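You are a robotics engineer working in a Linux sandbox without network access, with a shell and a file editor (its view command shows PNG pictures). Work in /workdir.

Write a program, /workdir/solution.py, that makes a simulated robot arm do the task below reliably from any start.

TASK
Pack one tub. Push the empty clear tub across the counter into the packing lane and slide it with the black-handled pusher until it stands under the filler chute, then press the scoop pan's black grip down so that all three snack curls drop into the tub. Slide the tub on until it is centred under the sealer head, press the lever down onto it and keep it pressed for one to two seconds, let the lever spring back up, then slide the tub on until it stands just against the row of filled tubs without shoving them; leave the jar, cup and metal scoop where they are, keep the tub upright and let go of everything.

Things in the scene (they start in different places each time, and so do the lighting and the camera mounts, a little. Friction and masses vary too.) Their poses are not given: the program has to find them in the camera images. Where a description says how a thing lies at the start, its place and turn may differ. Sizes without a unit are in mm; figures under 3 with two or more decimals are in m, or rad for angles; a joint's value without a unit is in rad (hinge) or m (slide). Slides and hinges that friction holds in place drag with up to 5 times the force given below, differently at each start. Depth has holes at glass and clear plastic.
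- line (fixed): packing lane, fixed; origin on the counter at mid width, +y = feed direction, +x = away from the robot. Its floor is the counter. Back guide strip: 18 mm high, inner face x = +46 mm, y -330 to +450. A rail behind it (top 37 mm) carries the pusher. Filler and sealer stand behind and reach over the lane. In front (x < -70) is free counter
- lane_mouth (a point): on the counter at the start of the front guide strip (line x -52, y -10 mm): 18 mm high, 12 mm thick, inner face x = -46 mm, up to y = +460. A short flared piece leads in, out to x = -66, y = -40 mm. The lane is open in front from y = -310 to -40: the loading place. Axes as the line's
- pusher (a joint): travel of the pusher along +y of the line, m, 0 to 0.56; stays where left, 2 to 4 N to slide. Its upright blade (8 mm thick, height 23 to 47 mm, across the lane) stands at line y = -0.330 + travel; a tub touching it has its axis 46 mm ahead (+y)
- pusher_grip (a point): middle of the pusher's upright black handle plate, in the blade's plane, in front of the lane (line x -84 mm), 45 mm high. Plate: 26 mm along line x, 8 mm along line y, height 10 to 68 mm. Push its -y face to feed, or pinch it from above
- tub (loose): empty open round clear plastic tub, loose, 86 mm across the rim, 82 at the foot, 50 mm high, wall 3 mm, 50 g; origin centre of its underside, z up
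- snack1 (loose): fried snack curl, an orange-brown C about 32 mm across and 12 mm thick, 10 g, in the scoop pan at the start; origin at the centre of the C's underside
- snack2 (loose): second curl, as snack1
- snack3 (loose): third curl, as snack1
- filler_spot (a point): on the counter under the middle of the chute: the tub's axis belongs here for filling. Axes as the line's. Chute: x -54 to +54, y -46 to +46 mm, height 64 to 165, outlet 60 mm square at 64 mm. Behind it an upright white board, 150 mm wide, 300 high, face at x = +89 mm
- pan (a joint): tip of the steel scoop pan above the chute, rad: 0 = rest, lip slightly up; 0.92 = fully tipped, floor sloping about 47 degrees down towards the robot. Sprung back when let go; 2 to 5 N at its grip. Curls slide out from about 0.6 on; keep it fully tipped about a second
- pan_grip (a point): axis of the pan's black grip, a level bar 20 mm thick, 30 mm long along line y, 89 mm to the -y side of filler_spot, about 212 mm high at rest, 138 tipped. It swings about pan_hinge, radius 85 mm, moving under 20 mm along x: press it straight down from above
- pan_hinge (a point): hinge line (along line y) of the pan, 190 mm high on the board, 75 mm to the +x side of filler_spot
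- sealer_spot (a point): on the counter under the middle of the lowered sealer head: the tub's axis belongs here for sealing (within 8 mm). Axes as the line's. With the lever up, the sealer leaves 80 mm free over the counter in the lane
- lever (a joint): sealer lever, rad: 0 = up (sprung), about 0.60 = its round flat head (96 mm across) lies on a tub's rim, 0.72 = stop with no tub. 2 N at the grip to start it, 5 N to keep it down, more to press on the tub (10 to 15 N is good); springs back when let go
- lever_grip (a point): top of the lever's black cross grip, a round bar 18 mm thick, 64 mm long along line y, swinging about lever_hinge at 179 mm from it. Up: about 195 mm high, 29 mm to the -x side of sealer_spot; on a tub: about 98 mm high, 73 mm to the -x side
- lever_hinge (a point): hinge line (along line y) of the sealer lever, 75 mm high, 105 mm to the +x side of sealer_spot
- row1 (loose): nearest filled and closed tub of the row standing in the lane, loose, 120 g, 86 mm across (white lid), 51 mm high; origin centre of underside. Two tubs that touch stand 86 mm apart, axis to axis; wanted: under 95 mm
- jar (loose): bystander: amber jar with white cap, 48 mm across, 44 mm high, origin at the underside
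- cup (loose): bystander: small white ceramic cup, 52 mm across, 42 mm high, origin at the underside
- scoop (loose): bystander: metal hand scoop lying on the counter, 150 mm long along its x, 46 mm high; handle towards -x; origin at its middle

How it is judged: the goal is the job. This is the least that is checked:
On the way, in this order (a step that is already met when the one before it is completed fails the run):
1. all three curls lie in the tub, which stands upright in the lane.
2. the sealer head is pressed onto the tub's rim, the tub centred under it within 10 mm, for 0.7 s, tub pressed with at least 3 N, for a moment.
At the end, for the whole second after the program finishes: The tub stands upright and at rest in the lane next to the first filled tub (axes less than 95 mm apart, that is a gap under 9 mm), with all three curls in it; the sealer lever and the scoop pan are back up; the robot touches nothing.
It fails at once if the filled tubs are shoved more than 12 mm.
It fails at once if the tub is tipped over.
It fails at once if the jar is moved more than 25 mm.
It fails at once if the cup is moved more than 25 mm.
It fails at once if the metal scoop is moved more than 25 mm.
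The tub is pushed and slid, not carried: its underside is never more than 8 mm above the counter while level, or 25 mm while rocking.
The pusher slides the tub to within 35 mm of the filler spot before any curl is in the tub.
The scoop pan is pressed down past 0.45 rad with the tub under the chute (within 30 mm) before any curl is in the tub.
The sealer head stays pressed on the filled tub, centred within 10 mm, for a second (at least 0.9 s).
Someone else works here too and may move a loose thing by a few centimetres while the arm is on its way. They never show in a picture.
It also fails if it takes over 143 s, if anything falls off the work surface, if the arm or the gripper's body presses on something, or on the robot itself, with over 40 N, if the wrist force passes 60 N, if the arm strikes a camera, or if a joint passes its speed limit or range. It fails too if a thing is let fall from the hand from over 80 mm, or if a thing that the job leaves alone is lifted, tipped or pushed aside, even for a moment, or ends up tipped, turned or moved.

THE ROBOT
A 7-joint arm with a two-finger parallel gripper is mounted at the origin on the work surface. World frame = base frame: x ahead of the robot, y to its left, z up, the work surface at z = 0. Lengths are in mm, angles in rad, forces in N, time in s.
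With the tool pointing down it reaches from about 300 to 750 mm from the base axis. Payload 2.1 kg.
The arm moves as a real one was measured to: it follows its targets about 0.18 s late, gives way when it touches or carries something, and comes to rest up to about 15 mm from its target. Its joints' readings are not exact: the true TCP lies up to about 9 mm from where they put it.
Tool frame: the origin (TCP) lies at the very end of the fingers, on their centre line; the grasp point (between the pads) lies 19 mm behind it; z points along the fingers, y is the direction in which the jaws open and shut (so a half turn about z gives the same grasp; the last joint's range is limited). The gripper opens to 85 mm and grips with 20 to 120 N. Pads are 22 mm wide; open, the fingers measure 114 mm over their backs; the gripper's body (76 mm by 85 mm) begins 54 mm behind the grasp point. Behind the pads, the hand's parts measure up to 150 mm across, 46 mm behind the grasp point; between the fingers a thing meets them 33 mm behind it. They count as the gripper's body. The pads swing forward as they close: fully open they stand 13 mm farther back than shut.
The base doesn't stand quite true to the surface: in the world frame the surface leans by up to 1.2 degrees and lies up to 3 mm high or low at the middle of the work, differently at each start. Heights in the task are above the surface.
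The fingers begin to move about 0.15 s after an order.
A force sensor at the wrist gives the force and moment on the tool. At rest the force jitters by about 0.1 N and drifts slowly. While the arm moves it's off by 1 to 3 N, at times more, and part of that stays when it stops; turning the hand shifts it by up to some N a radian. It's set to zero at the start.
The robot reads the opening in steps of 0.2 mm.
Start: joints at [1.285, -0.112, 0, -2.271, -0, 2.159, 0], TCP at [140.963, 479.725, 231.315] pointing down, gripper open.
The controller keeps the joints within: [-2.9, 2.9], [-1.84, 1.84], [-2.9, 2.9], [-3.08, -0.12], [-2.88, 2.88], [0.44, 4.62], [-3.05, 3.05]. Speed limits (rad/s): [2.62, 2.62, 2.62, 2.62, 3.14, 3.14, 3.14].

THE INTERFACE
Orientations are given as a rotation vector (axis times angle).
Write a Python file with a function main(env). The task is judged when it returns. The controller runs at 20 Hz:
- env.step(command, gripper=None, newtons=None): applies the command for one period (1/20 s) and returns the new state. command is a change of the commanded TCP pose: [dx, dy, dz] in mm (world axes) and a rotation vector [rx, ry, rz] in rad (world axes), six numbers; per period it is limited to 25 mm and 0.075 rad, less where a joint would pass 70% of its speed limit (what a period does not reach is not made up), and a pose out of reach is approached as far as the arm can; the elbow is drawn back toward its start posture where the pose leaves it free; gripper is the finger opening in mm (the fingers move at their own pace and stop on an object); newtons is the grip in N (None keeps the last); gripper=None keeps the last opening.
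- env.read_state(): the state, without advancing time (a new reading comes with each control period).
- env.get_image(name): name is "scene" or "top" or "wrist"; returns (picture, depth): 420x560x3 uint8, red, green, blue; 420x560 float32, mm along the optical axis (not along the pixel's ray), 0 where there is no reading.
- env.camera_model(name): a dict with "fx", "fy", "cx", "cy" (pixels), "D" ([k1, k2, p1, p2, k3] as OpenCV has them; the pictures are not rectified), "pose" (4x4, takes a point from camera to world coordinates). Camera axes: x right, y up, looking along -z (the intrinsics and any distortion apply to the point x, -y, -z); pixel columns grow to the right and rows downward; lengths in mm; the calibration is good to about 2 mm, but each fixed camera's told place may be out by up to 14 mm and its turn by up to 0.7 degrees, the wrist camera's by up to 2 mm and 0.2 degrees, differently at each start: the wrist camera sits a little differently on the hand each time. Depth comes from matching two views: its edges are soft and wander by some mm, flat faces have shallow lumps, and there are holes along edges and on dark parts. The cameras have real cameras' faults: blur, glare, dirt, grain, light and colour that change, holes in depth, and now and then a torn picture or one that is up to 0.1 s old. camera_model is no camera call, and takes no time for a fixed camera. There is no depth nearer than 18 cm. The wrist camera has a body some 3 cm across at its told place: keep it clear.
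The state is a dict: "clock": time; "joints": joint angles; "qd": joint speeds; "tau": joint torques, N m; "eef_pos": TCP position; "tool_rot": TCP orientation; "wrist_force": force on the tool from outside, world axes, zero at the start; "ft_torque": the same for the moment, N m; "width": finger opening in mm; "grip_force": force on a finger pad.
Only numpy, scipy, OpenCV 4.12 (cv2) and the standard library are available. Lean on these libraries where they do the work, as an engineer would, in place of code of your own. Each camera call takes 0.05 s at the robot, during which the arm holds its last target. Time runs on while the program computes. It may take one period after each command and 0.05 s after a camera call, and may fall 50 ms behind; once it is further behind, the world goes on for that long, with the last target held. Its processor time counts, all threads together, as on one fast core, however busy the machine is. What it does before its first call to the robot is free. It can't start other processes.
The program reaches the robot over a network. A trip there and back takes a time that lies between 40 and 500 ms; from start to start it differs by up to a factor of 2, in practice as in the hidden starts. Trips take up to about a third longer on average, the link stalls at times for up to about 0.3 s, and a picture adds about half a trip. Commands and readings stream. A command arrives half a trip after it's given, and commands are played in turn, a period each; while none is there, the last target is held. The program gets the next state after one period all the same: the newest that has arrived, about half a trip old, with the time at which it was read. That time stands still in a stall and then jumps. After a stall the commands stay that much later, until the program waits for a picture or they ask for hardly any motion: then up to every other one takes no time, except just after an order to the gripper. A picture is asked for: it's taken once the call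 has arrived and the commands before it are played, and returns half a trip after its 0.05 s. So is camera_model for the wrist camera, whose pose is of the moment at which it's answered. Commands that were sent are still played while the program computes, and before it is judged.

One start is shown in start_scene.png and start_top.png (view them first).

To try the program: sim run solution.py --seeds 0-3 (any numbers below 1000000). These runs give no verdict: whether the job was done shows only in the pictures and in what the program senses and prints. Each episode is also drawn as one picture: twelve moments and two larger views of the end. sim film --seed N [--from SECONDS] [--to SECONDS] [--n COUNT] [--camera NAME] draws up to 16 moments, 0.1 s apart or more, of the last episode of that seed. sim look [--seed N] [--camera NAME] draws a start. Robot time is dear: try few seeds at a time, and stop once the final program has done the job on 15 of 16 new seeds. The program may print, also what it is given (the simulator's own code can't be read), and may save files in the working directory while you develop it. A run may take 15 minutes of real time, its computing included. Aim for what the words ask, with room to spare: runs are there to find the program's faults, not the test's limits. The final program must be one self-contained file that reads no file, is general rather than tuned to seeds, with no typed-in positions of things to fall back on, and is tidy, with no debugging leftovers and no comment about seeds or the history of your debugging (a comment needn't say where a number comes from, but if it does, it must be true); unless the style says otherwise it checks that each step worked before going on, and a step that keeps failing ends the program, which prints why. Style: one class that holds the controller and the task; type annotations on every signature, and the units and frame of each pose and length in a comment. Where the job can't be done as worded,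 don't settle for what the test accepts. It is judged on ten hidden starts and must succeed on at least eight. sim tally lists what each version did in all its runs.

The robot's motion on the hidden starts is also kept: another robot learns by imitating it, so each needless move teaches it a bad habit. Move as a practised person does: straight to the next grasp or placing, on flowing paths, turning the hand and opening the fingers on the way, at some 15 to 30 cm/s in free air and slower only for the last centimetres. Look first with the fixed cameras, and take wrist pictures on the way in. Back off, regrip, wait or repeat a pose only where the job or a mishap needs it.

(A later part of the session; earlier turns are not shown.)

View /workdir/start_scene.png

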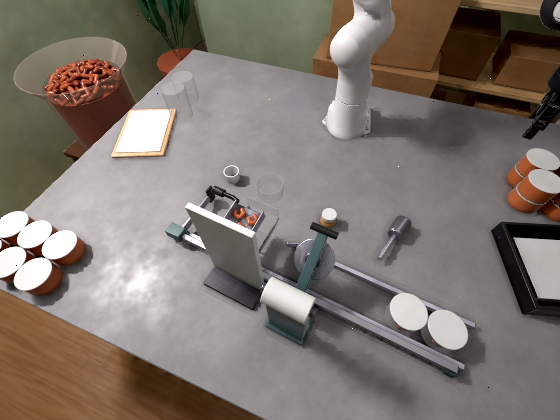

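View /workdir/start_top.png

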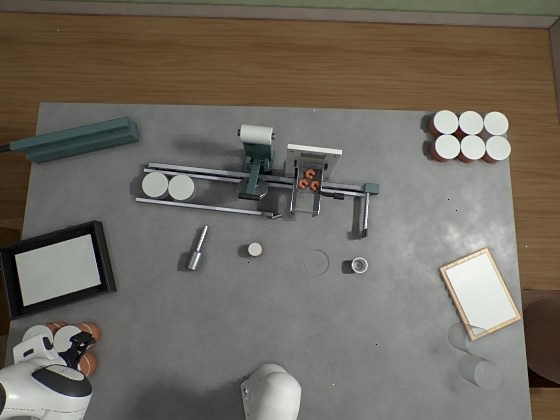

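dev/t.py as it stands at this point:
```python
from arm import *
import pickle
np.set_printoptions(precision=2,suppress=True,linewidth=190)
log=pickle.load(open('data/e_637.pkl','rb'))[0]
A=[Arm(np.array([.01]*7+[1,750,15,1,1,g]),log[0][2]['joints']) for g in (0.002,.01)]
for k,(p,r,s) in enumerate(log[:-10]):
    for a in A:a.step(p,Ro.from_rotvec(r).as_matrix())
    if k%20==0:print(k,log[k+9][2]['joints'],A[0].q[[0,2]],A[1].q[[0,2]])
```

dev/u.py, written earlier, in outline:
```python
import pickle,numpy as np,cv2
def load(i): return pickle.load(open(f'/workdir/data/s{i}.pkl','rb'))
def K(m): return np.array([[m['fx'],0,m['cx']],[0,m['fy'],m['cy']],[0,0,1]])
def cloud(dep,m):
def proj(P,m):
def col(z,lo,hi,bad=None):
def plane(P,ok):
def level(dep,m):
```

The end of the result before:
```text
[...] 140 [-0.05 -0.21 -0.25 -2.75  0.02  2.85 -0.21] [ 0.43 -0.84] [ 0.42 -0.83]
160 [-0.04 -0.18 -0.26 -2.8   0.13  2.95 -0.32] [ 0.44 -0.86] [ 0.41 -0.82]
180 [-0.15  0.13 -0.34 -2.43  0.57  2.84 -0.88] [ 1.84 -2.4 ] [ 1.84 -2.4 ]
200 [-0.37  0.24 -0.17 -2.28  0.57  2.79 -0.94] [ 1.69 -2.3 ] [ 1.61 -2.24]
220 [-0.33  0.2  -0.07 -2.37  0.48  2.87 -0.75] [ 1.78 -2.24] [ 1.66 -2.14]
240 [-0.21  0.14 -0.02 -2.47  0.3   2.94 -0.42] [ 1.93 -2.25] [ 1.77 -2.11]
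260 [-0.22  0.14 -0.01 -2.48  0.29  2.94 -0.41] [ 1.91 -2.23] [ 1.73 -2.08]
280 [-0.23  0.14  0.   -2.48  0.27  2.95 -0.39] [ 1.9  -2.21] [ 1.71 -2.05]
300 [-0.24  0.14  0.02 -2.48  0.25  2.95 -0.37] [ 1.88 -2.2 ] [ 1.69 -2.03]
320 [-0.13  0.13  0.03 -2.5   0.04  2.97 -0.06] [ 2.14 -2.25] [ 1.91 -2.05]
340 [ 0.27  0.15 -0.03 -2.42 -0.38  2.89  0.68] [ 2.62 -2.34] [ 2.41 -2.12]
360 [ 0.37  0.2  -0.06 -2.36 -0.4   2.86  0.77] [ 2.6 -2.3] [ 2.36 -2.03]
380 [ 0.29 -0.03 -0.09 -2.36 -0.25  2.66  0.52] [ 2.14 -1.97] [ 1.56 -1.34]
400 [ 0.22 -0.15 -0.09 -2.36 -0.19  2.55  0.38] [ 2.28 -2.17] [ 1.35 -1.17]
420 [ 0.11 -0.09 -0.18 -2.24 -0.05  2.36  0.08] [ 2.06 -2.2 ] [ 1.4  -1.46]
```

```bash
cd /workdir; sed -i 's/@(Q0-s.qd)\*/@((Q0-s.qd)*[0,1,1,1,1,1,0])*/' dev/arm.py; sed -i 's/(0.002,.01)/(0.05,.1)/' dev/t.py; python3 dev/t.py | awk 'NR%2'; time OMP_NUM_THREADS=1 OPENBLAS_NUM_THREADS=1 python3 dev/id2.py
```

```text
0 [ 1.29 -0.11 -0.   -2.27 -0.    2.16 -0.  ] [ 1.28 -0.  ] [ 1.28 -0.  ]
40 [ 0.75 -0.14 -0.3  -2.14 -0.04  2.03  0.35] [ 0.7  -0.27] [ 0.62 -0.2 ]
80 [ 0.42 -0.1  -0.27 -2.07 -0.03  1.97  0.29] [ 0.33 -0.23] [ 0.24 -0.14]
120 [ 0.02 -0.2  -0.26 -2.25 -0.07  2.09 -0.09] [-0.07 -0.18] [-0.19 -0.06]
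160 [-0.04 -0.18 -0.26 -2.8   0.13  2.95 -0.32] [-0.11 -0.18] [-0.16 -0.12]
200 [-0.37  0.24 -0.17 -2.28  0.57  2.79 -0.94] [-0.47 -0.08] [-0.6   0.05]
240 [-0.21  0.14 -0.02 -2.47  0.3   2.94 -0.42] [-0.28  0.04] [-0.33  0.09]
280 [-0.23  0.14  0.   -2.48  0.27  2.95 -0.39] [-0.28  0.06] [-0.3   0.07]
320 [-0.13  0.13  0.03 -2.5   0.04  2.97 -0.06] [-0.07  0.03] [-0.07  0.03]
360 [ 0.37  0.2  -0.06 -2.36 -0.4   2.86  0.77] [ 0.39 -0.08] [ 0.43 -0.12]
400 [ 0.22 -0.15 -0.09 -2.36 -0.19  2.55  0.38] [ 0.2  -0.07] [ 0.16 -0.03]
nofric [5.59 4.56 3.62 0.97 1.06 1.57 0.95]
[3.8  3.54 2.69 0.84 1.23 1.06 0.9 ]
[0.296, 1.485, 0.625, 2.014, 1.628, 0.936, 0.907, 1.419, 506.174, 23.125, 1.553, 1.635, 0.026]
[1.46 1.43 1.75 0.42 0.67 0.61 0.18] [ 9.43 15.76  4.62  1.11  2.54  2.06  0.67]

real	1m22.077s
user	4m2.721s
sys	0m0.136s
```

```bash
cd /workdir; cat > dev/v5.py <<'E'
from u import *
import glob
ims=[]
def add(dep,m):
    P=cloud(dep,m);c=plane(P,(dep>0)&(abs(P[...,2])<40));h=P[...,2]-P[...,:2]@c[:2]-c[2];ims.append(col(cv2.medianBlur(h.astype(np.float32),5),-4,4,dep==0))
for f in sorted(glob.glob('data/e_*')):
    log,pics,ln=pickle.load(open(f,'rb'))
    for i in (0,1,3,6): add(pics[i][0][1],pics[i][1])
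for i in (2,3):
    d=load(i)
    for c in ('top','scene'):add(d[c][0][1],d[c+'_m'])
cv2.imwrite('pics/a.png',cv2.resize(np.vstack([np.hstack(ims[i:i+4]) for i in range(0,len(ims),4)]),None,fx=.7,fy=.7,interpolation=3))
E
python3 dev/v5.py
```

View /workdir/pics/a.png

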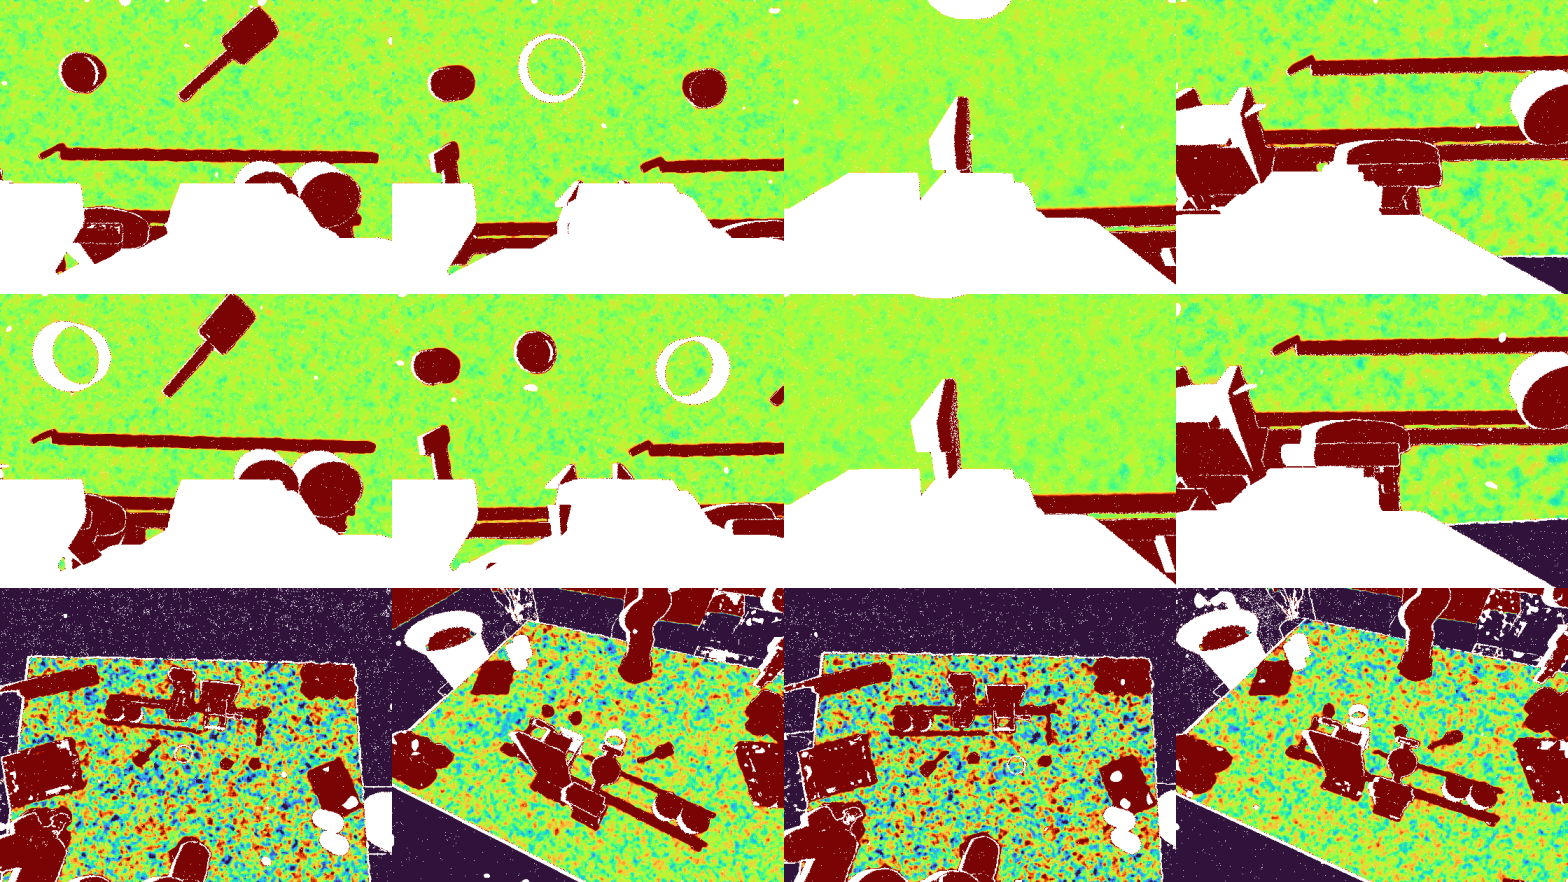

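```bash
cd /workdir; cat > solution.py <<'E'
"""Pack one tub: load it into the lane, fill it, seal it and park it against the row.

Units: mm, rad, N and s, unless a comment says otherwise.
Frames: "world" is the robot's base frame, as its joint readings have it. "line" has its
origin on the counter in the middle of the lane, +x away from the robot, +y the feed
direction and +z up. A "hand pose" is [x, y, z, tilt, yaw] in the line frame: the TCP (mm),
the fingers' lean from straight down towards +x (rad) and their turn about z (rad).
"""
from collections import deque
from itertools import product
from types import SimpleNamespace
from typing import Any, Sequence

import cv2
import numpy as np
from scipy import ndimage, sparse
from scipy.sparse.csgraph import dijkstra
from scipy.spatial import cKDTree
from scipy.spatial.transform import Rotation

Array = np.ndarray
Vector = Sequence[float] | Array
View = SimpleNamespace  # a picture with its depth and camera pose, see TubPacker.capture
X, Y, Z = 0, 1, 2

# The packing line (mm, line frame; angles in rad).
TUB_RADIUS = 43.0
TUB_HEIGHT = 50.0
PUSHER_HOME = -330.0                    # y of the blade at zero travel
BLADE_TO_TUB = 46.0                     # along y, from the blade to the axis of the tub it feeds
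CHUTE_HALF = (54.0, 46.0)               # x, y
PAN_GRIP_Y = -89.0                      # from the filler spot
PAN_HINGE = (75.0, 190.0)               # x, z
PAN_GRIP = (-7.0, 212.0)                # x, z of the grip's axis at rest
PAN_GRIP_RADIUS = 10.0
PAN_TIPPED = 0.92
LEVER_HINGE = (105.0, 75.0)             # x, z
LEVER_GRIP = (-34.0, 187.0)             # x, z of the grip's axis at rest
LEVER_GRIP_RADIUS = 9.0
LEVER_ON_TUB = 0.60

# How the hand works (mm, line frame; tilts in rad). It leans back to keep its body off the machines.
ENTRY_TILT, LOAD_TILT, FEED_TILT, PAN_TILT, LEVER_TILT = 0.14, 0.52, 0.38, 0.20, 0.0
TUB_OPENING = 20.0                      # finger opening: two contacts keep the tub on course
TUB_PUSH_Z = 24.0                       # TCP height inside the tub
TUB_LEAD = 25.0                         # along x, from the tub's axis to the TCP that pushes its wall
LOAD_X = -2.0                           # where the tub's axis is left, clear of the back guide
FEED_X, FEED_Z = -82.0, 48.0            # TCP on the pusher's handle plate
FINGER_TO_BLADE = 13.0                  # along y, from the TCP to the blade it pushes
ROW_GAP = 2.5                           # left between the rims of the tub and the row
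SEAL_FORCE = 12.5                       # N, at the lever's grip
SEAL_TIME = 1.45                        # s
FAST, BRISK, SLOW = 260.0, 150.0, 70.0  # mm/s
FORCE_LIMIT = 35.0                      # N, at the wrist
TRIES = 3

# The arm. Modified DH rows: a (m), d (m), alpha (quarter turns).
PERIOD = 0.05                           # s
ARM_LAG = 0.15                          # s, time constant
DH = ((0, 0.333, 0), (0, 0, -1), (0, 0.316, 1), (0.0825, 0, 1), (-0.0825, 0.384, -1), (0, 0, 1), (0.088, 0, 1))
JOINT_FRICTION = np.array([0.25, 1.25, 0.5, 1.7, 1.35, 0.8, 0.75])      # N m
JOINT_STIFFNESS = np.diag([57.0, 43.0, 71.0, 35.0, 50.0, 35.0, 14.0])   # N m/rad
TOOL_STIFFNESS = np.diag([506.0] * 3 + [23.0] * 3)                      # N/m, N m/rad
ELBOW_PULL = 0.026 * np.array([0, 1, 1, 1, 1, 1, 0])                    # per period, to the start posture
PRESS_STIFFNESS = 0.8                   # N/mm, vertical, at the TCP
BLEND = np.hanning(11)[1:-1] / np.hanning(11).sum()  # rounds corners and speed changes, over periods
FINGER_ROW = 240                        # px: from this row down the fingers hide the wrist camera's depth


class TubPacker:
    """The arm's controller, its eyes and the packing task."""

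    def __init__(self, env: Any) -> None:
        self.env = env
        self.state = env.read_state()
        self.cameras = {name: self.read_camera(name) for name in ("top", "wrist")}
        self.mount = np.linalg.inv(self.tool_pose()) @ self.cameras["wrist"].pose  # camera to tool, mm
        self.line = np.eye(4)                # line to world, mm
        self.trip = 0.0                      # s, to the robot and back

        self.command = self.tool_pose()      # commanded tool to world, mm
        self.posture = np.array(self.state["joints"])  # rad, at the start
        self.joints = self.posture.copy()    # rad, that belong to the commanded pose
        self.drag = np.zeros(7)              # -1 to 1, the way each joint last turned
        self.bias = np.zeros(3)              # mm, line frame: how far the TCP stands off its command
        self.opening = TUB_OPENING           # mm
        self.goal = np.zeros(5)              # hand pose being steered
        self.goals = deque(maxlen=len(BLEND))  # its latest values
        self.expected = deque(maxlen=40)     # mm, line frame: latest TCPs of an arm that only lags
        self.stale = 0                       # periods since the last fresh reading
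        self.forces = deque([np.zeros(3)], maxlen=3)  # N, world axes, latest readings
        self.force_zero = np.zeros(3)        # N, world axes

        self.tub = np.zeros(2)               # mm, line frame: x, y of its axis
        self.clutter = np.zeros((0, 3))      # mm, line frame: points on things in front of the lane
        self.pusher_y = self.filler_y = self.sealer_y = self.row_y = 0.0  # mm, line frame
        self.finger_to_tub = FINGER_TO_BLADE + BLADE_TO_TUB  # mm along line y, while feeding

    # ---------------------------------------------------------------- geometry

    @staticmethod
    def frame(rotation: Rotation, origin: Vector) -> Array:
        """4x4 pose from a rotation and an origin (mm), both in the parent frame."""
        pose = np.eye(4)
        pose[:3, :3], pose[:3, 3] = rotation.as_matrix(), origin
        return pose

    @staticmethod
    def change(start: Array, end: Array) -> Array:
        """Shift (mm) and rotation vector (rad) between two 4x4 poses, in their parent frame."""
        turn = Rotation.from_matrix(end[:3, :3] @ start[:3, :3].T)
        return np.r_[end[:3, 3] - start[:3, 3], turn.as_rotvec()]

    @staticmethod
    def box(xs: Vector, ys: Vector, zs: Vector) -> Array:
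        """Corners of the box with these extents (mm, line axes)."""
        return np.array(list(product(xs, ys, zs)), float)

    @staticmethod
    def circle(radius: float, height: float) -> Array:
        """Closed level ring of points about the z axis (mm, line axes)."""
        angles = np.linspace(0, 2 * np.pi, 37)
        return np.c_[radius * np.cos(angles), radius * np.sin(angles), np.full(len(angles), height)]

    @staticmethod
    def swing(points: Vector, hinge: Vector, angle: float) -> Array:
        """Points (mm, line frame) pressed down by angle (rad) about the hinge line at x, z (mm)."""
        pivot = np.array([hinge[0], 0.0, hinge[1]])
        return Rotation.from_euler("y", -angle).apply(np.asarray(points) - pivot) + pivot

    def lane_solids(self) -> list[Array]:
        """Front guide, its flare, back guide and rail, as convex solids (mm, line frame)."""
        flare = Rotation.from_euler("z", -0.44).apply(self.box((-4, 4), (-17, 17), (9, 18))) + (-59, -25, 0)
        return [self.box((-58, -46), (-10, 460), (9, 18)), flare,
                self.box((46, 58), (-330, 450), (9, 18)), self.box((66, 82), (-350, 440), (9, 37))]

    def pusher_solids(self, y: float) -> list[Array]:
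        """Handle plate and blade of the pusher standing at y (mm, line frame)."""
        return [self.box((-97, -71), (y - 4, y + 4), (10, 68)), self.box((-71, 60), (y - 4, y + 4), (23, 47))]

    def wall_solids(self) -> list[Array]:
        """A tub's wall in convex pieces (mm from the centre of its underside, line axes)."""
        rings = np.stack([self.circle(TUB_RADIUS - inset, height)
                          for inset, height in ((0, TUB_HEIGHT), (3, TUB_HEIGHT), (2, 0), (5, 0))], axis=1)
        return [rings[i:i + 2].reshape(-1, 3) for i in range(len(rings) - 1)]

    def head_solids(self) -> list[Array]:
        """The raised sealer head and the lever's grip (mm from the sealer spot, line axes)."""
        lowered = np.vstack([self.circle(48, TUB_HEIGHT), self.circle(48, TUB_HEIGHT + 10)])
        grip = self.box((-7, 7), (-32, 32), (-7, 7)) + (LEVER_GRIP[0], 0, LEVER_GRIP[1])
        return [self.swing(lowered, LEVER_HINGE, -LEVER_ON_TUB), grip]

    # ---------------------------------------------------------------- controller

    def tool_pose(self) -> Array:
        """Tool to world (4x4, mm), as last read."""
        return self.frame(Rotation.from_rotvec(self.state["tool_rot"]), self.state["eef_pos"])

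    def tcp(self) -> Array:
        """The TCP as last read (mm, line frame)."""
        return (self.state["eef_pos"] - self.line[:3, 3]) @ self.line[:3, :3]

    def force(self) -> Array:
        """Force on the tool (N, line axes)."""
        return (np.mean(self.forces, axis=0) - self.force_zero) @ self.line[:3, :3]

    def to_world(self, pose: Array) -> Array:
        """Tool to world (4x4, mm) for a hand pose."""
        return self.line @ self.frame(Rotation.from_euler("xyz", [np.pi, -pose[3], pose[4]]), pose[:3])

    def rest_at(self, pose: Array) -> None:
        """Tell the controller that the arm has come to rest on this hand pose."""
        self.goal = pose
        self.goals.extend([pose] * self.goals.maxlen)
        self.expected.extend([pose[:3] - self.bias] * self.expected.maxlen)
        self.joints = np.array(self.state["joints"])
        self.force_zero = np.mean(self.forces, axis=0)

    def friction_lead(self, start: Array, end: Array) -> Array:
        """Lead (mm and rad, world axes) that overcomes joint friction from one tool pose (world) to the next."""
        link, columns = np.eye(4), []  # link to world, m
        for (a, d, alpha), angle in zip(DH, self.joints):
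            turn = Rotation.from_euler("XZ", [alpha * np.pi / 2, angle])
            link = link @ self.frame(turn, turn.apply([0, 0, d]) + (a, 0, 0))
            columns.append(np.r_[np.cross(link[:3, 2], start[:3, 3] / 1000 - link[:3, 3]), link[:3, 2]])
        jacobian = np.array(columns).T
        inverse = np.linalg.pinv(jacobian)
        to_mm = np.array([1000, 1000, 1000, 1, 1, 1])
        turn = inverse @ (self.change(start, end) / to_mm)
        drift = (np.eye(7) - inverse @ jacobian) @ (ELBOW_PULL * (self.posture - self.joints))
        self.joints += turn + drift
        moving = min(1.0, np.linalg.norm(turn) / 0.003)
        self.drag = np.clip(self.drag + np.clip((turn + moving * drift) / 0.004, -0.4, 0.4), -1, 1)
        stiffness = JOINT_STIFFNESS + jacobian.T @ TOOL_STIFFNESS @ jacobian
        return to_mm * (jacobian @ np.linalg.solve(stiffness, JOINT_FRICTION * self.drag))

    def explanations(self) -> Array:
        """Where commands may have put the TCP (mm, line frame) when it was last read, oldest first."""
        delay = round(self.trip / PERIOD) + self.stale
        ages = np.clip(np.arange(delay + 6, delay - 3, -1), 1, len(self.expected))
        return np.array(self.expected)[-ages]

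    def step(self, goal: Array, loaded: int | None = None) -> None:
        """Steer towards a hand pose for one period; along the loaded line axis the arm may give way."""
        before = self.to_world(BLEND @ np.array(self.goals))
        self.goal = goal
        self.goals.append(goal)
        pose = BLEND @ np.array(self.goals)
        lead = self.friction_lead(before, self.to_world(pose))
        pose[:3] -= self.bias
        target = self.to_world(pose)
        target[:3, 3] += lead[:3]
        target[:3, :3] = Rotation.from_rotvec(lead[3:]).as_matrix() @ target[:3, :3]
        state = self.env.step(self.change(self.command, target), self.opening, 60.0)
        self.stale = self.stale + 1 if state["clock"] == self.state["clock"] else 0
        self.command, self.state = target, state
        self.forces.append(state["wrist_force"])
        self.expected.append(pose[:3] + (self.expected[-1] - pose[:3]) * np.exp(-PERIOD / ARM_LAG))

        # The link's delay wanders, so only the error that no delay explains counts as bias.
        places = ndimage.zoom(self.explanations(), (6, 1), order=1, mode="nearest")
        errors = self.tcp() - self.bias - places
        if loaded is not None:
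            errors[:, loaded] = 0.0
        gain = 0.15 / (1 + (np.linalg.norm(places[-1] - places[0]) / 60) ** 2)
        self.bias = np.clip(self.bias + gain * errors[np.argmin(np.linalg.norm(errors, axis=1))], -15, 15)

    def move(self, point: Vector, tilt: float, speed: float, loaded: int | None = None) -> None:
        """Head for a TCP point (mm, line frame) and tilt (rad) at speed (mm/s); successive moves blend."""
        start, end = self.goal, np.r_[point, tilt, 0.0]
        seconds = max(np.linalg.norm((end - start)[:3]) / speed, np.linalg.norm((end - start)[3:]) / 0.9)
        for goal in np.linspace(start, end, max(1, round(seconds / PERIOD)) + 1)[1:]:
            self.step(goal, loaded)
            self.guard()

    def hold(self, seconds: float, loaded: int | None = None) -> None:
        """Keep the present goal."""
        for _ in range(round(seconds / PERIOD)):
            self.step(self.goal, loaded)

    def guard(self) -> None:
        """Ease off and give up if the hand meets something that does not yield."""
        force = np.linalg.norm(self.force())
        if force > FORCE_LIMIT:
            self.goal = np.r_[self.tcp(), self.goal[3:]]
            self.hold(0.8)
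            raise RuntimeError(f"the hand is blocked ({force:.0f} N)")

    def pending(self, axis: int) -> float:
        """Travel (mm) along a line axis that is ordered but may not show in the readings yet."""
        return self.goal[axis] - self.bias[axis] - self.explanations()[0, axis]

    def push(self, axis: int, target: float, speed: float) -> None:
        """Push forward along a line axis, at up to speed (mm/s), until the TCP reads target (mm), not beyond."""
        for _ in range(round(12.0 / PERIOD)):
            short = target - self.tcp()[axis]
            if short < 0.8:
                return
            advance = np.clip(0.3 * (short - self.pending(axis)), 0.0, speed * PERIOD)
            self.step(self.goal + advance * np.eye(5)[axis], axis)
            self.guard()
        raise RuntimeError("a push did not reach its end")

    # ---------------------------------------------------------------- vision

    def read_camera(self, name: str) -> SimpleNamespace:
        """Intrinsics, a ray of unit depth per pixel and the told pose (OpenCV camera axes to world, mm)."""
        model = self.env.camera_model(name)
        matrix = np.array([[model["fx"], 0, model["cx"]], [0, model["fy"], model["cy"]], [0, 0, 1]])
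        distortion = np.asarray(model["D"], float)
        x, y = cv2.initInverseRectificationMap(matrix, distortion, np.eye(3), np.eye(3), (560, 420), cv2.CV_32FC1)
        return SimpleNamespace(matrix=matrix, distortion=distortion, rays=np.dstack([x, y, np.ones_like(x)]),
                               pose=np.asarray(model["pose"]) @ np.diag([1.0, -1.0, -1.0, 1.0]))

    def capture(self, name: str) -> View:
        """Take a picture and level it on the counter that it shows.

        The view holds the cloud (mm, camera frame), the told pose (camera to world, mm) and the
        pose (camera to line, mm), whose x, y and turn about z the caller still has to correct.
        """
        camera = self.cameras[name]
        colour, depth = self.env.get_image(name)
        self.state = self.env.read_state()
        told = self.tool_pose() @ self.mount if name == "wrist" else camera.pose
        view = View(camera=camera, colour=colour, holes=depth <= 0, cloud=camera.rays * depth[..., None],
                    rows=FINGER_ROW if name == "wrist" else len(depth),
                    told=told, pose=np.linalg.inv(self.line) @ told)
        points = self.points(view)[::5, ::5][~view.holes[::5, ::5]].astype(float)
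        design, plane = np.c_[points[:, :2], np.ones(len(points))], np.zeros(3)
        for tolerance in (45, 20, 10, 6, 2 if name == "wrist" else 5):  # mm
            flat = np.abs(points[:, Z] - design @ plane) < tolerance
            plane = np.linalg.lstsq(design[flat], points[flat, Z], rcond=None)[0]
        counter = self.frame(Rotation.from_rotvec([plane[1], -plane[0], 0]), (0, 0, plane[2]))
        view.pose = np.linalg.inv(counter) @ view.pose
        return view

    @staticmethod
    def points(view: View) -> Array:
        """The point (mm, line frame) at each pixel; meaningless at holes."""
        return cv2.transform(view.cloud, view.pose[:3])

    @staticmethod
    def pixels(view: View, points: Array) -> Array:
        """Column and row at which points (mm, line frame) appear."""
        local = (points - view.pose[:3, 3]) @ view.pose[:3, :3]
        return cv2.projectPoints(local, np.zeros(3), np.zeros(3), view.camera.matrix, view.camera.distortion)[0][:, 0]

    def above(self, view: View, height: float) -> Array:
        """Evidence per pixel of something over this height (mm, line frame): 1 yes, -1 no, 0 unknown."""
        return np.clip((self.points(view)[..., Z] - height) / 6, -1, 1) * ~view.holes

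    def clear_plastic(self, view: View) -> Array:
        """Evidence per pixel of a tub's wall: 1 at holes in the depth, -1 on bare counter, else 0."""
        return np.where(view.holes, 1, np.minimum(self.above(view, 9), 0)).astype(np.float32)

    @staticmethod
    def match(view: View, evidence: Array, solids: list[Array], guess: Vector, reach: Vector,
              cell: float) -> tuple[Array, float]:
        """Slide the solids' outline over the evidence; return the best x, y for their origin and a score up to 1.

        Solids, guess, reach (either way from the guess), cell size and result are mm in the line frame.
        """
        margin = max(8.0, 3 * cell)  # mm round the outline, expected to be empty
        eye, height = view.pose[:3, 3], np.vstack(solids)[:, Z].mean()
        rays = [solid + (*guess, 0) - eye for solid in solids]
        outlines = [eye[:2] + ray[:, :2] * (height - eye[Z]) / ray[:, 2:] for ray in rays]
        corner = np.vstack(outlines).min(axis=0) - margin
        size = np.ceil((np.vstack(outlines).max(axis=0) + margin - corner) / cell).astype(int) + 1
        inside = np.zeros(size[::-1], np.uint8)
        for outline in outlines:
            hull = cv2.convexHull(np.round((outline - corner) / cell * 16).astype(np.int32))
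            cv2.fillConvexPoly(inside, hull, 1, shift=4)
        around = (cv2.distanceTransform(1 - inside, cv2.DIST_L2, 5) * cell < margin) & (inside == 0)
        template = (inside / inside.sum() - around / around.sum()).astype(np.float32) / 2

        # Lay the evidence out on the same level plane as the outlines.
        slack = np.round(np.asarray(reach) / cell).astype(int)
        grid_to_camera = view.pose[:3, :3].T @ np.c_[cell * np.eye(3, 2), np.r_[corner - slack * cell, height] - eye]
        maps = cv2.initUndistortRectifyMap(view.camera.matrix, view.camera.distortion, np.linalg.inv(grid_to_camera),
                                           np.eye(3), (size + 2 * slack).tolist(), cv2.CV_32FC1)
        laid_out = cv2.remap(evidence[:view.rows], *maps, cv2.INTER_LINEAR)
        scores = cv2.matchTemplate(laid_out, template, cv2.TM_CCORR)
        best = float(scores.max())
        peaks, _ = ndimage.label(scores >= best - 0.02 * abs(best))
        peak = np.argwhere(peaks == peaks.flat[scores.argmax()]).mean(axis=0)[::-1]
        return np.asarray(guess) + (peak - slack) * cell, best

    def locate(self, what: str, view: View, evidence: Array, solids: list[Array], guess: Vector, reach: Vector,
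               least: float) -> Array:
        """Match coarsely, then finely (mm, line frame); raise LookupError if the score is under least."""
        place, _ = self.match(view, evidence, solids, guess, reach, 2.0)
        cell = max(0.5, np.ptp(np.vstack(solids)[:, Y]) / 800)
        for slack in (30, 8, 4):  # mm; the outline changes as the place does
            place, score = self.match(view, evidence, solids, place, np.minimum(reach, slack), max(cell, slack / 15))
        if score < least:
            raise LookupError(f"cannot see the {what}")
        return place

    def note_clutter(self, view: View) -> None:
        """Renew, as far as the view shows them, the points on things in front of the lane."""
        if len(self.clutter):
            at = self.pixels(view, self.clutter)
            self.clutter = self.clutter[np.any((at < 0) | (at >= (view.holes.shape[1], view.rows)), axis=1)]
        points = self.points(view)
        raised = ~view.holes & (points[..., Z] > 14) & (points[..., Z] < 80)
        points = points[cv2.morphologyEx(raised.astype(np.uint8), cv2.MORPH_OPEN, np.ones((2, 2), np.uint8)) > 0]
        off_tub = np.linalg.norm(points[:, :2] - self.tub, axis=1) > TUB_RADIUS + 6
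        points = points[off_tub & (points[:, X] < -75) & (points[:, X] > -380) & (np.abs(points[:, Y]) < 480)]
        self.clutter = np.unique(np.round(np.vstack([self.clutter, points]) / 3) * 3, axis=0)

    def survey(self) -> None:
        """Find the line, its stations, the tub and the bystanders with the top camera."""
        self.line = np.eye(4)
        asked = self.env.read_state()["clock"]
        view = self.capture("top")
        self.trip = float(np.clip((self.state["clock"] - asked - PERIOD) / 1.5, 0.04, 0.7))

        solids = self.lane_solids() + self.pusher_solids(PUSHER_HOME)
        low = self.above(view, 9) * (self.points(view)[..., Z] < 75)
        # The first pass covers the counter within the arm's reach (mm, world frame).
        for centre, reach, cell, yaws in (((550, 0), (220, 250), 5.0, np.arange(-0.36, 0.37, 0.02)),
                                          ((0, 0), (10, 16), 2.0, np.arange(-0.021, 0.022, 0.003))):
            turns = [Rotation.from_euler("z", yaw) for yaw in yaws]
            fits = [self.match(view, low, [turn.apply(s) for s in solids], centre, reach, cell) for turn in turns]
            best = int(np.argmax([score for _, score in fits]))
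            view.pose = np.linalg.inv(self.frame(turns[best], (*fits[best][0], 0))) @ view.pose
        view.pose[:2, 3] -= self.locate("lane", view, low, solids, (0, 0), (6, 6), 0.2)
        self.line = view.told @ np.linalg.inv(view.pose)

        board = [self.box((89, 101), (-75, 75), (150, 300))]
        self.pusher_y = self.locate("pusher", view, low, self.pusher_solids(0), (0, PUSHER_HOME), (0, 40), 0.15)[Y]
        self.filler_y = self.locate("filler", view, self.above(view, 150), board, (0, 0), (0, 300), 0.3)[Y]
        self.sealer_y = self.locate("sealer", view, self.above(view, 70), self.head_solids(),
                                    (0, self.filler_y + 240), (0, 130), 0.3)[Y]
        points = self.points(view)[~view.holes]
        lids = points[(np.abs(points[:, X]) < 20) & (np.abs(points[:, Z] - TUB_HEIGHT) < 10)
                      & (points[:, Y] > self.sealer_y + 2 * TUB_RADIUS) & (points[:, Y] < 460)]
        if len(lids) < 50:
            raise LookupError("cannot see the row of filled tubs")
        self.row_y = float(np.percentile(lids[:, Y], 1)) + TUB_RADIUS - 4
        self.tub = self.locate("tub", view, self.clear_plastic(view), self.wall_solids(), (-200, -50), (110, 400), 0.4)
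        self.note_clutter(view)

    def look(self) -> View:
        """Take a wrist picture at the end of a move, and tie the joint readings to the lane that it shows."""
        self.hold((len(BLEND) + 2) * PERIOD)
        view = self.capture("wrist")
        low = self.above(view, 9) * (self.points(view)[..., Z] < 75)
        view.pose[:2, 3] -= self.locate("lane", view, low, self.lane_solids() + self.pusher_solids(self.pusher_y),
                                        (0, 0), (40, 40), 0.02)
        shift = (view.pose @ np.linalg.inv(self.mount))[:3, 3] - self.tcp()  # mm, line frame: true less read TCP
        self.line[:3, 3] -= self.line[:3, :3] @ shift
        self.rest_at(self.goal + np.r_[shift, 0, 0])
        return view

    def find_tub(self, view: View, reach: float) -> None:
        """Find the tub again, within reach (mm) of where it is thought to be."""
        self.tub = self.locate("tub", view, self.clear_plastic(view), self.wall_solids(), self.tub, (reach, reach), 0.1)


def main(env: Any) -> None:
    TubPacker(env).run()
E
cat > dev/off.py <<'E'
import sys,time;sys.path.insert(0,'/workdir')
from u import *
import solution as S
cv2.setNumThreads(1)
np.set_printoptions(precision=1,suppress=True,linewidth=190)
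class Env:
    def __init__(s,d):s.d=d;s.k=0;s.st=d['state']
    def read_state(s):return s.st
    def camera_model(s,n):return s.d[n+'_m']
    def get_image(s,n):return s.w if n=='wrist' else s.d[n][s.k]
class T(S.TubPacker):
    def match(s,*a):
        r=S.TubPacker.match(*a);s.sc=r[1];return r
    def locate(s,what,view,ev,solids,*a):
        p=super().locate(what,view,ev,solids,*a);print(what,p,'%.2f'%s.sc,end=' | ')
        if not hasattr(view,'dr'):view.dr=cv2.resize(view.colour[:,:,::-1],None,fx=3,fy=3,interpolation=2);s.ims.append(view.dr)
        for so in solids:
            cv2.polylines(view.dr,[cv2.convexHull(np.round((s.pixels(view,so+(*p,0))*3+1)*8).astype(np.int32))],True,(0,0,255),1,cv2.LINE_AA,3)
        return p
    def hold(s,*a):pass
    ims=[]
if __name__=='__main__':
    for i in range(12):
        for k in (0,1):
            e=Env(load(i));e.k=k;t0=time.process_time();t=T(e);t1=time.process_time();print(i,end=' ');t.survey();print('row %.1f'%t.row_y,len(t.clutter),'%.2f %.2f'%(t1-t0,time.process_time()-t1))
    top=T.ims[4][300:900,400:1240];T.ims.clear()
    for i,f in ((3,587),(2,637)):
        e=Env(load(i));t=T(e);t.survey();print();T.ims.clear()
        for n,(im,m,s,s2) in enumerate(pickle.load(open(f'data/e_{f}.pkl','rb'))[1]):
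            e.w=im;e.st=s;t0=time.process_time()
            try:
                v=t.look()
                if n==1:t.find_tub(v,60)
                if n==6:t.locate('head',v,t.above(v,70),t.head_solids(),(0,t.sealer_y),(10,20),0)
            except LookupError as x:print(x,t.sc)
            print(t.line[:3,3],'%.2f'%(time.process_time()-t0))
    cv2.imwrite('pics/a.png',np.vstack([cv2.resize(top,None,fx=2,fy=2)[:1000],T.ims[1][450:900],T.ims[-1][100:900]]))
E
OMP_NUM_THREADS=1 OPENBLAS_NUM_THREADS=1 python3 dev/off.py
```

View /workdir/pics/a.png

```text
0 lane [-0.5 -0.3] 0.45 | pusher [   0. -330.] 0.57 | filler [   0. -103.] 0.55 | sealer [ 0.  43.5] 0.74 | tub [-188.6 -328.9] 0.70 | row 271.9 748 0.11 0.29
0 lane [-0.7  0. ] 0.45 | pusher [   0.  -329.8] 0.57 | filler [   0.  -101.7] 0.55 | sealer [ 0.  44.3] 0.69 | tub [-186.9 -328.6] 0.71 | row 272.4 737 0.11 0.27
1 lane [-0.7 -1.3] 0.43 | pusher [   0. -329.] 0.55 | filler [   0.  -113.8] 0.57 | sealer [ 0.  49.5] 0.75 | tub [-204.3 -184. ] 0.56 | row 281.4 652 0.09 0.26
1 lane [-1.  -0.5] 0.42 | pusher [   0.  -329.4] 0.57 | filler [   0.  -115.2] 0.55 | sealer [ 0.  48.2] 0.75 | tub [-204.1 -185.6] 0.63 | row 279.7 671 0.10 0.27
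2 lane [ 0. -1.] 0.42 | pusher [   0. -329.] 0.55 | filler [   0. -104.] 0.57 | sealer [ 0. 58.] 0.73 | tub [-171.   24.] 0.60 | row 291.1 705 0.09 0.26
2 lane [ 0. -1.] 0.43 | pusher [   0.  -329.2] 0.54 | filler [   0.  -104.2] 0.59 | sealer [ 0.  57.5] 0.68 | tub [-170.5   24.5] 0.57 | row 289.3 703 0.08 0.26
3 lane [-0.6 -0.5] 0.45 | pusher [   0.  -329.5] 0.64 | filler [   0.  -106.3] 0.58 | sealer [ 0.  78.8] 0.76 | tub [-201.8 -172.6] 0.59 | row 285.8 689 0.09 0.26
3 lane [-0.5  0. ] 0.45 | pusher [   0.  -329.5] 0.60 | filler [   0.  -107.2] 0.58 | sealer [ 0.  77.8] 0.73 | tub [-202.1 -173.1] 0.62 | row 288.0 684 0.09 0.25
4 lane [ 0.5 -0.5] 0.43 | pusher [   0.  -329.5] 0.58 | filler [   0.  -108.5] 0.55 | sealer [ 0.  77.2] 0.69 | tub [-184.7 -313.6] 0.68 | row 284.1 649 0.09 0.26
4 lane [-0.6  0.7] 0.43 | pusher [   0.  -329.8] 0.61 | filler [   0.  -108.5] 0.58 | sealer [ 0.  76.9] 0.71 | tub [-186.  -312.9] 0.68 | row 283.7 655 0.09 0.26
5 lane [1. 0.] 0.43 | pusher [   0.  -329.5] 0.58 | filler [   0.  -118.7] 0.53 | sealer [ 0.  46.3] 0.65 | tub [-193.3 -190.8] 0.63 | row 284.8 866 0.09 0.26
5 lane [-0.3  0. ] 0.43 | pusher [   0.  -329.2] 0.57 | filler [   0.  -121.5] 0.53 | sealer [ 0.  46.3] 0.67 | tub [-194.3 -190.3] 0.59 | row 283.8 862 0.10 0.26
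6 lane [-0.1 -0.2] 0.45 | pusher [   0.  -328.9] 0.51 | filler [   0.  -104.7] 0.53 | sealer [ 0. 52.] 0.74 | tub [-194.  -181.6] 0.61 | row 283.4 724 0.09 0.27
6 lane [0. 0.] 0.45 | pusher [   0.  -328.9] 0.52 | filler [   0.  -102.5] 0.54 | sealer [ 0. 53.] 0.75 | tub [-193.7 -180.3] 0.59 | row 284.7 718 0.09 0.27
7 lane [0.1 0.4] 0.40 | pusher [   0. -330.] 0.48 | filler [   0.  -103.7] 0.58 | sealer [ 0. 43.] 0.73 | tub [-200.8 -194.6] 0.65 | row 274.3 671 0.09 0.27
7 lane [0.5 0. ] 0.43 | pusher [   0.  -330.3] 0.56 | filler [   0.  -105.8] 0.59 | sealer [ 0.  41.2] 0.72 | tub [-201.1 -196.3] 0.65 | row 272.5 676 0.09 0.27
8 lane [ 0.5 -0.8] 0.44 | pusher [   0.  -329.5] 0.55 | filler [   0.  -111.2] 0.49 | sealer [ 0. 51.] 0.70 | tub [-181.  -315.8] 0.69 | row 272.3 771 0.10 0.23
8 lane [0.6 0.2] 0.44 | pusher [   0.  -329.5] 0.56 | filler [   0.  -110.3] 0.48 | sealer [ 0.  50.5] 0.65 | tub [-180.7 -316.4] 0.69 | row 274.6 800 0.08 0.23
9 lane [-0.1  0.1] 0.45 | pusher [   0.  -329.5] 0.57 | filler [  0.  -97.2] 0.54 | sealer [ 0.  67.3] 0.71 | tub [-189.9 -319.1] 0.68 | row 291.2 711 0.09 0.27
9 lane [-0.5  0.3] 0.45 | pusher [   0.  -329.5] 0.57 | filler [  0.  -97.2] 0.54 | sealer [ 0.  67.2] 0.71 | tub [-189.7 -319.3] 0.66 | row 289.5 699 0.08 0.27
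10 lane [0.7 0. ] 0.45 | pusher [   0.  -329.7] 0.57 | filler [   0.  -111.5] 0.56 | sealer [ 0. 79.] 0.70 | tub [-203.6 -176.2] 0.64 | row 283.1 680 0.10 0.26
10 lane [-0.3  0. ] 0.45 | pusher [   0. -330.] 0.56 | filler [   0.  -112.2] 0.57 | sealer [ 0.  79.5] 0.65 | tub [-203.9 -176.4] 0.61 | row 284.5 698 0.09 0.25
11 lane [0.  0.5] 0.40 | pusher [   0.  -328.9] 0.49 | filler [   0.  -104.1] 0.52 | sealer [ 0.  43.1] 0.66 | tub [-178.9   19.1] 0.60 | row 272.8 795 0.09 0.26
11 lane [-0.3 -0.9] 0.39 | pusher [   0.  -301.7] 0.46 | filler [  0.  -76.3] 0.59 | sealer [ 0.  70.5] 0.70 | tub [-180.3   47.7] 0.62 | row 299.7 630 0.08 0.21
lane [-0.6 -0.5] 0.45 | pusher [   0.  -329.5] 0.64 | filler [   0.  -106.3] 0.58 | sealer [ 0.  78.8] 0.76 | tub [-201.8 -172.6] 0.59 | 
lane [10.5 -1.8] 0.17 | [596.9   4.3   5.1] 0.05
lane [-3.1 -6. ] 0.07 | tub [-202.8 -170.9] 0.74 | [592.1   2.6   2.2] 0.05
lane [-54.5  56.1] 0.03 | [535.3  57.5   0.7] 0.04
lane [-5.5 -8.4] 0.05 | [529.5  49.1  -0.3] 0.03
lane [  1.9 -71.2] 0.07 | [531.6 -22.1   1.6] 0.03
lane [-1.  0.] 0.08 | [528.9 -22.5   3.6] 0.03
lane [ 70.  -56.5] 0.30 | head [ -3.7 130.4] 0.21 | [596.4 -77.8   5.1] 0.04
lane [  0.6 -30.8] 0.13 | [ 595.7 -105.9    3.4] 0.03
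lane [ 0. -1.] 0.42 | pusher [   0. -329.] 0.55 | filler [   0. -104.] 0.57 | sealer [ 0. 58.] 0.73 | tub [-171.   24.] 0.60 | 
lane [ -0.1 -16. ] 0.17 | [635.7  -8.4   3.9] 0.04
lane [ 0. -7.] 0.11 | tub [-172.5   27.3] 0.86 | [634.8  -9.    4.6] 0.05
lane [-57.3 -76.6] 0.04 | [570.5 -79.5   3.3] 0.04
lane [ 2.8 15.4] 0.05 | [574.8 -63.5   4.4] 0.04
lane [  2.7 -66.8] 0.09 | [ 571.1 -129.5    2.6] 0.04
lane [ -6.9 -15.2] 0.08 | [ 562.  -143.5    1.5] 0.04
lane [61.6 45. ] 0.31 | head [ 5.4 12.2] 0.24 | [ 625.4 -102.2    3.7] 0.05
lane [ 0.4 -9.4] 0.13 | [ 624.9 -107.1    3.3] 0.04
```

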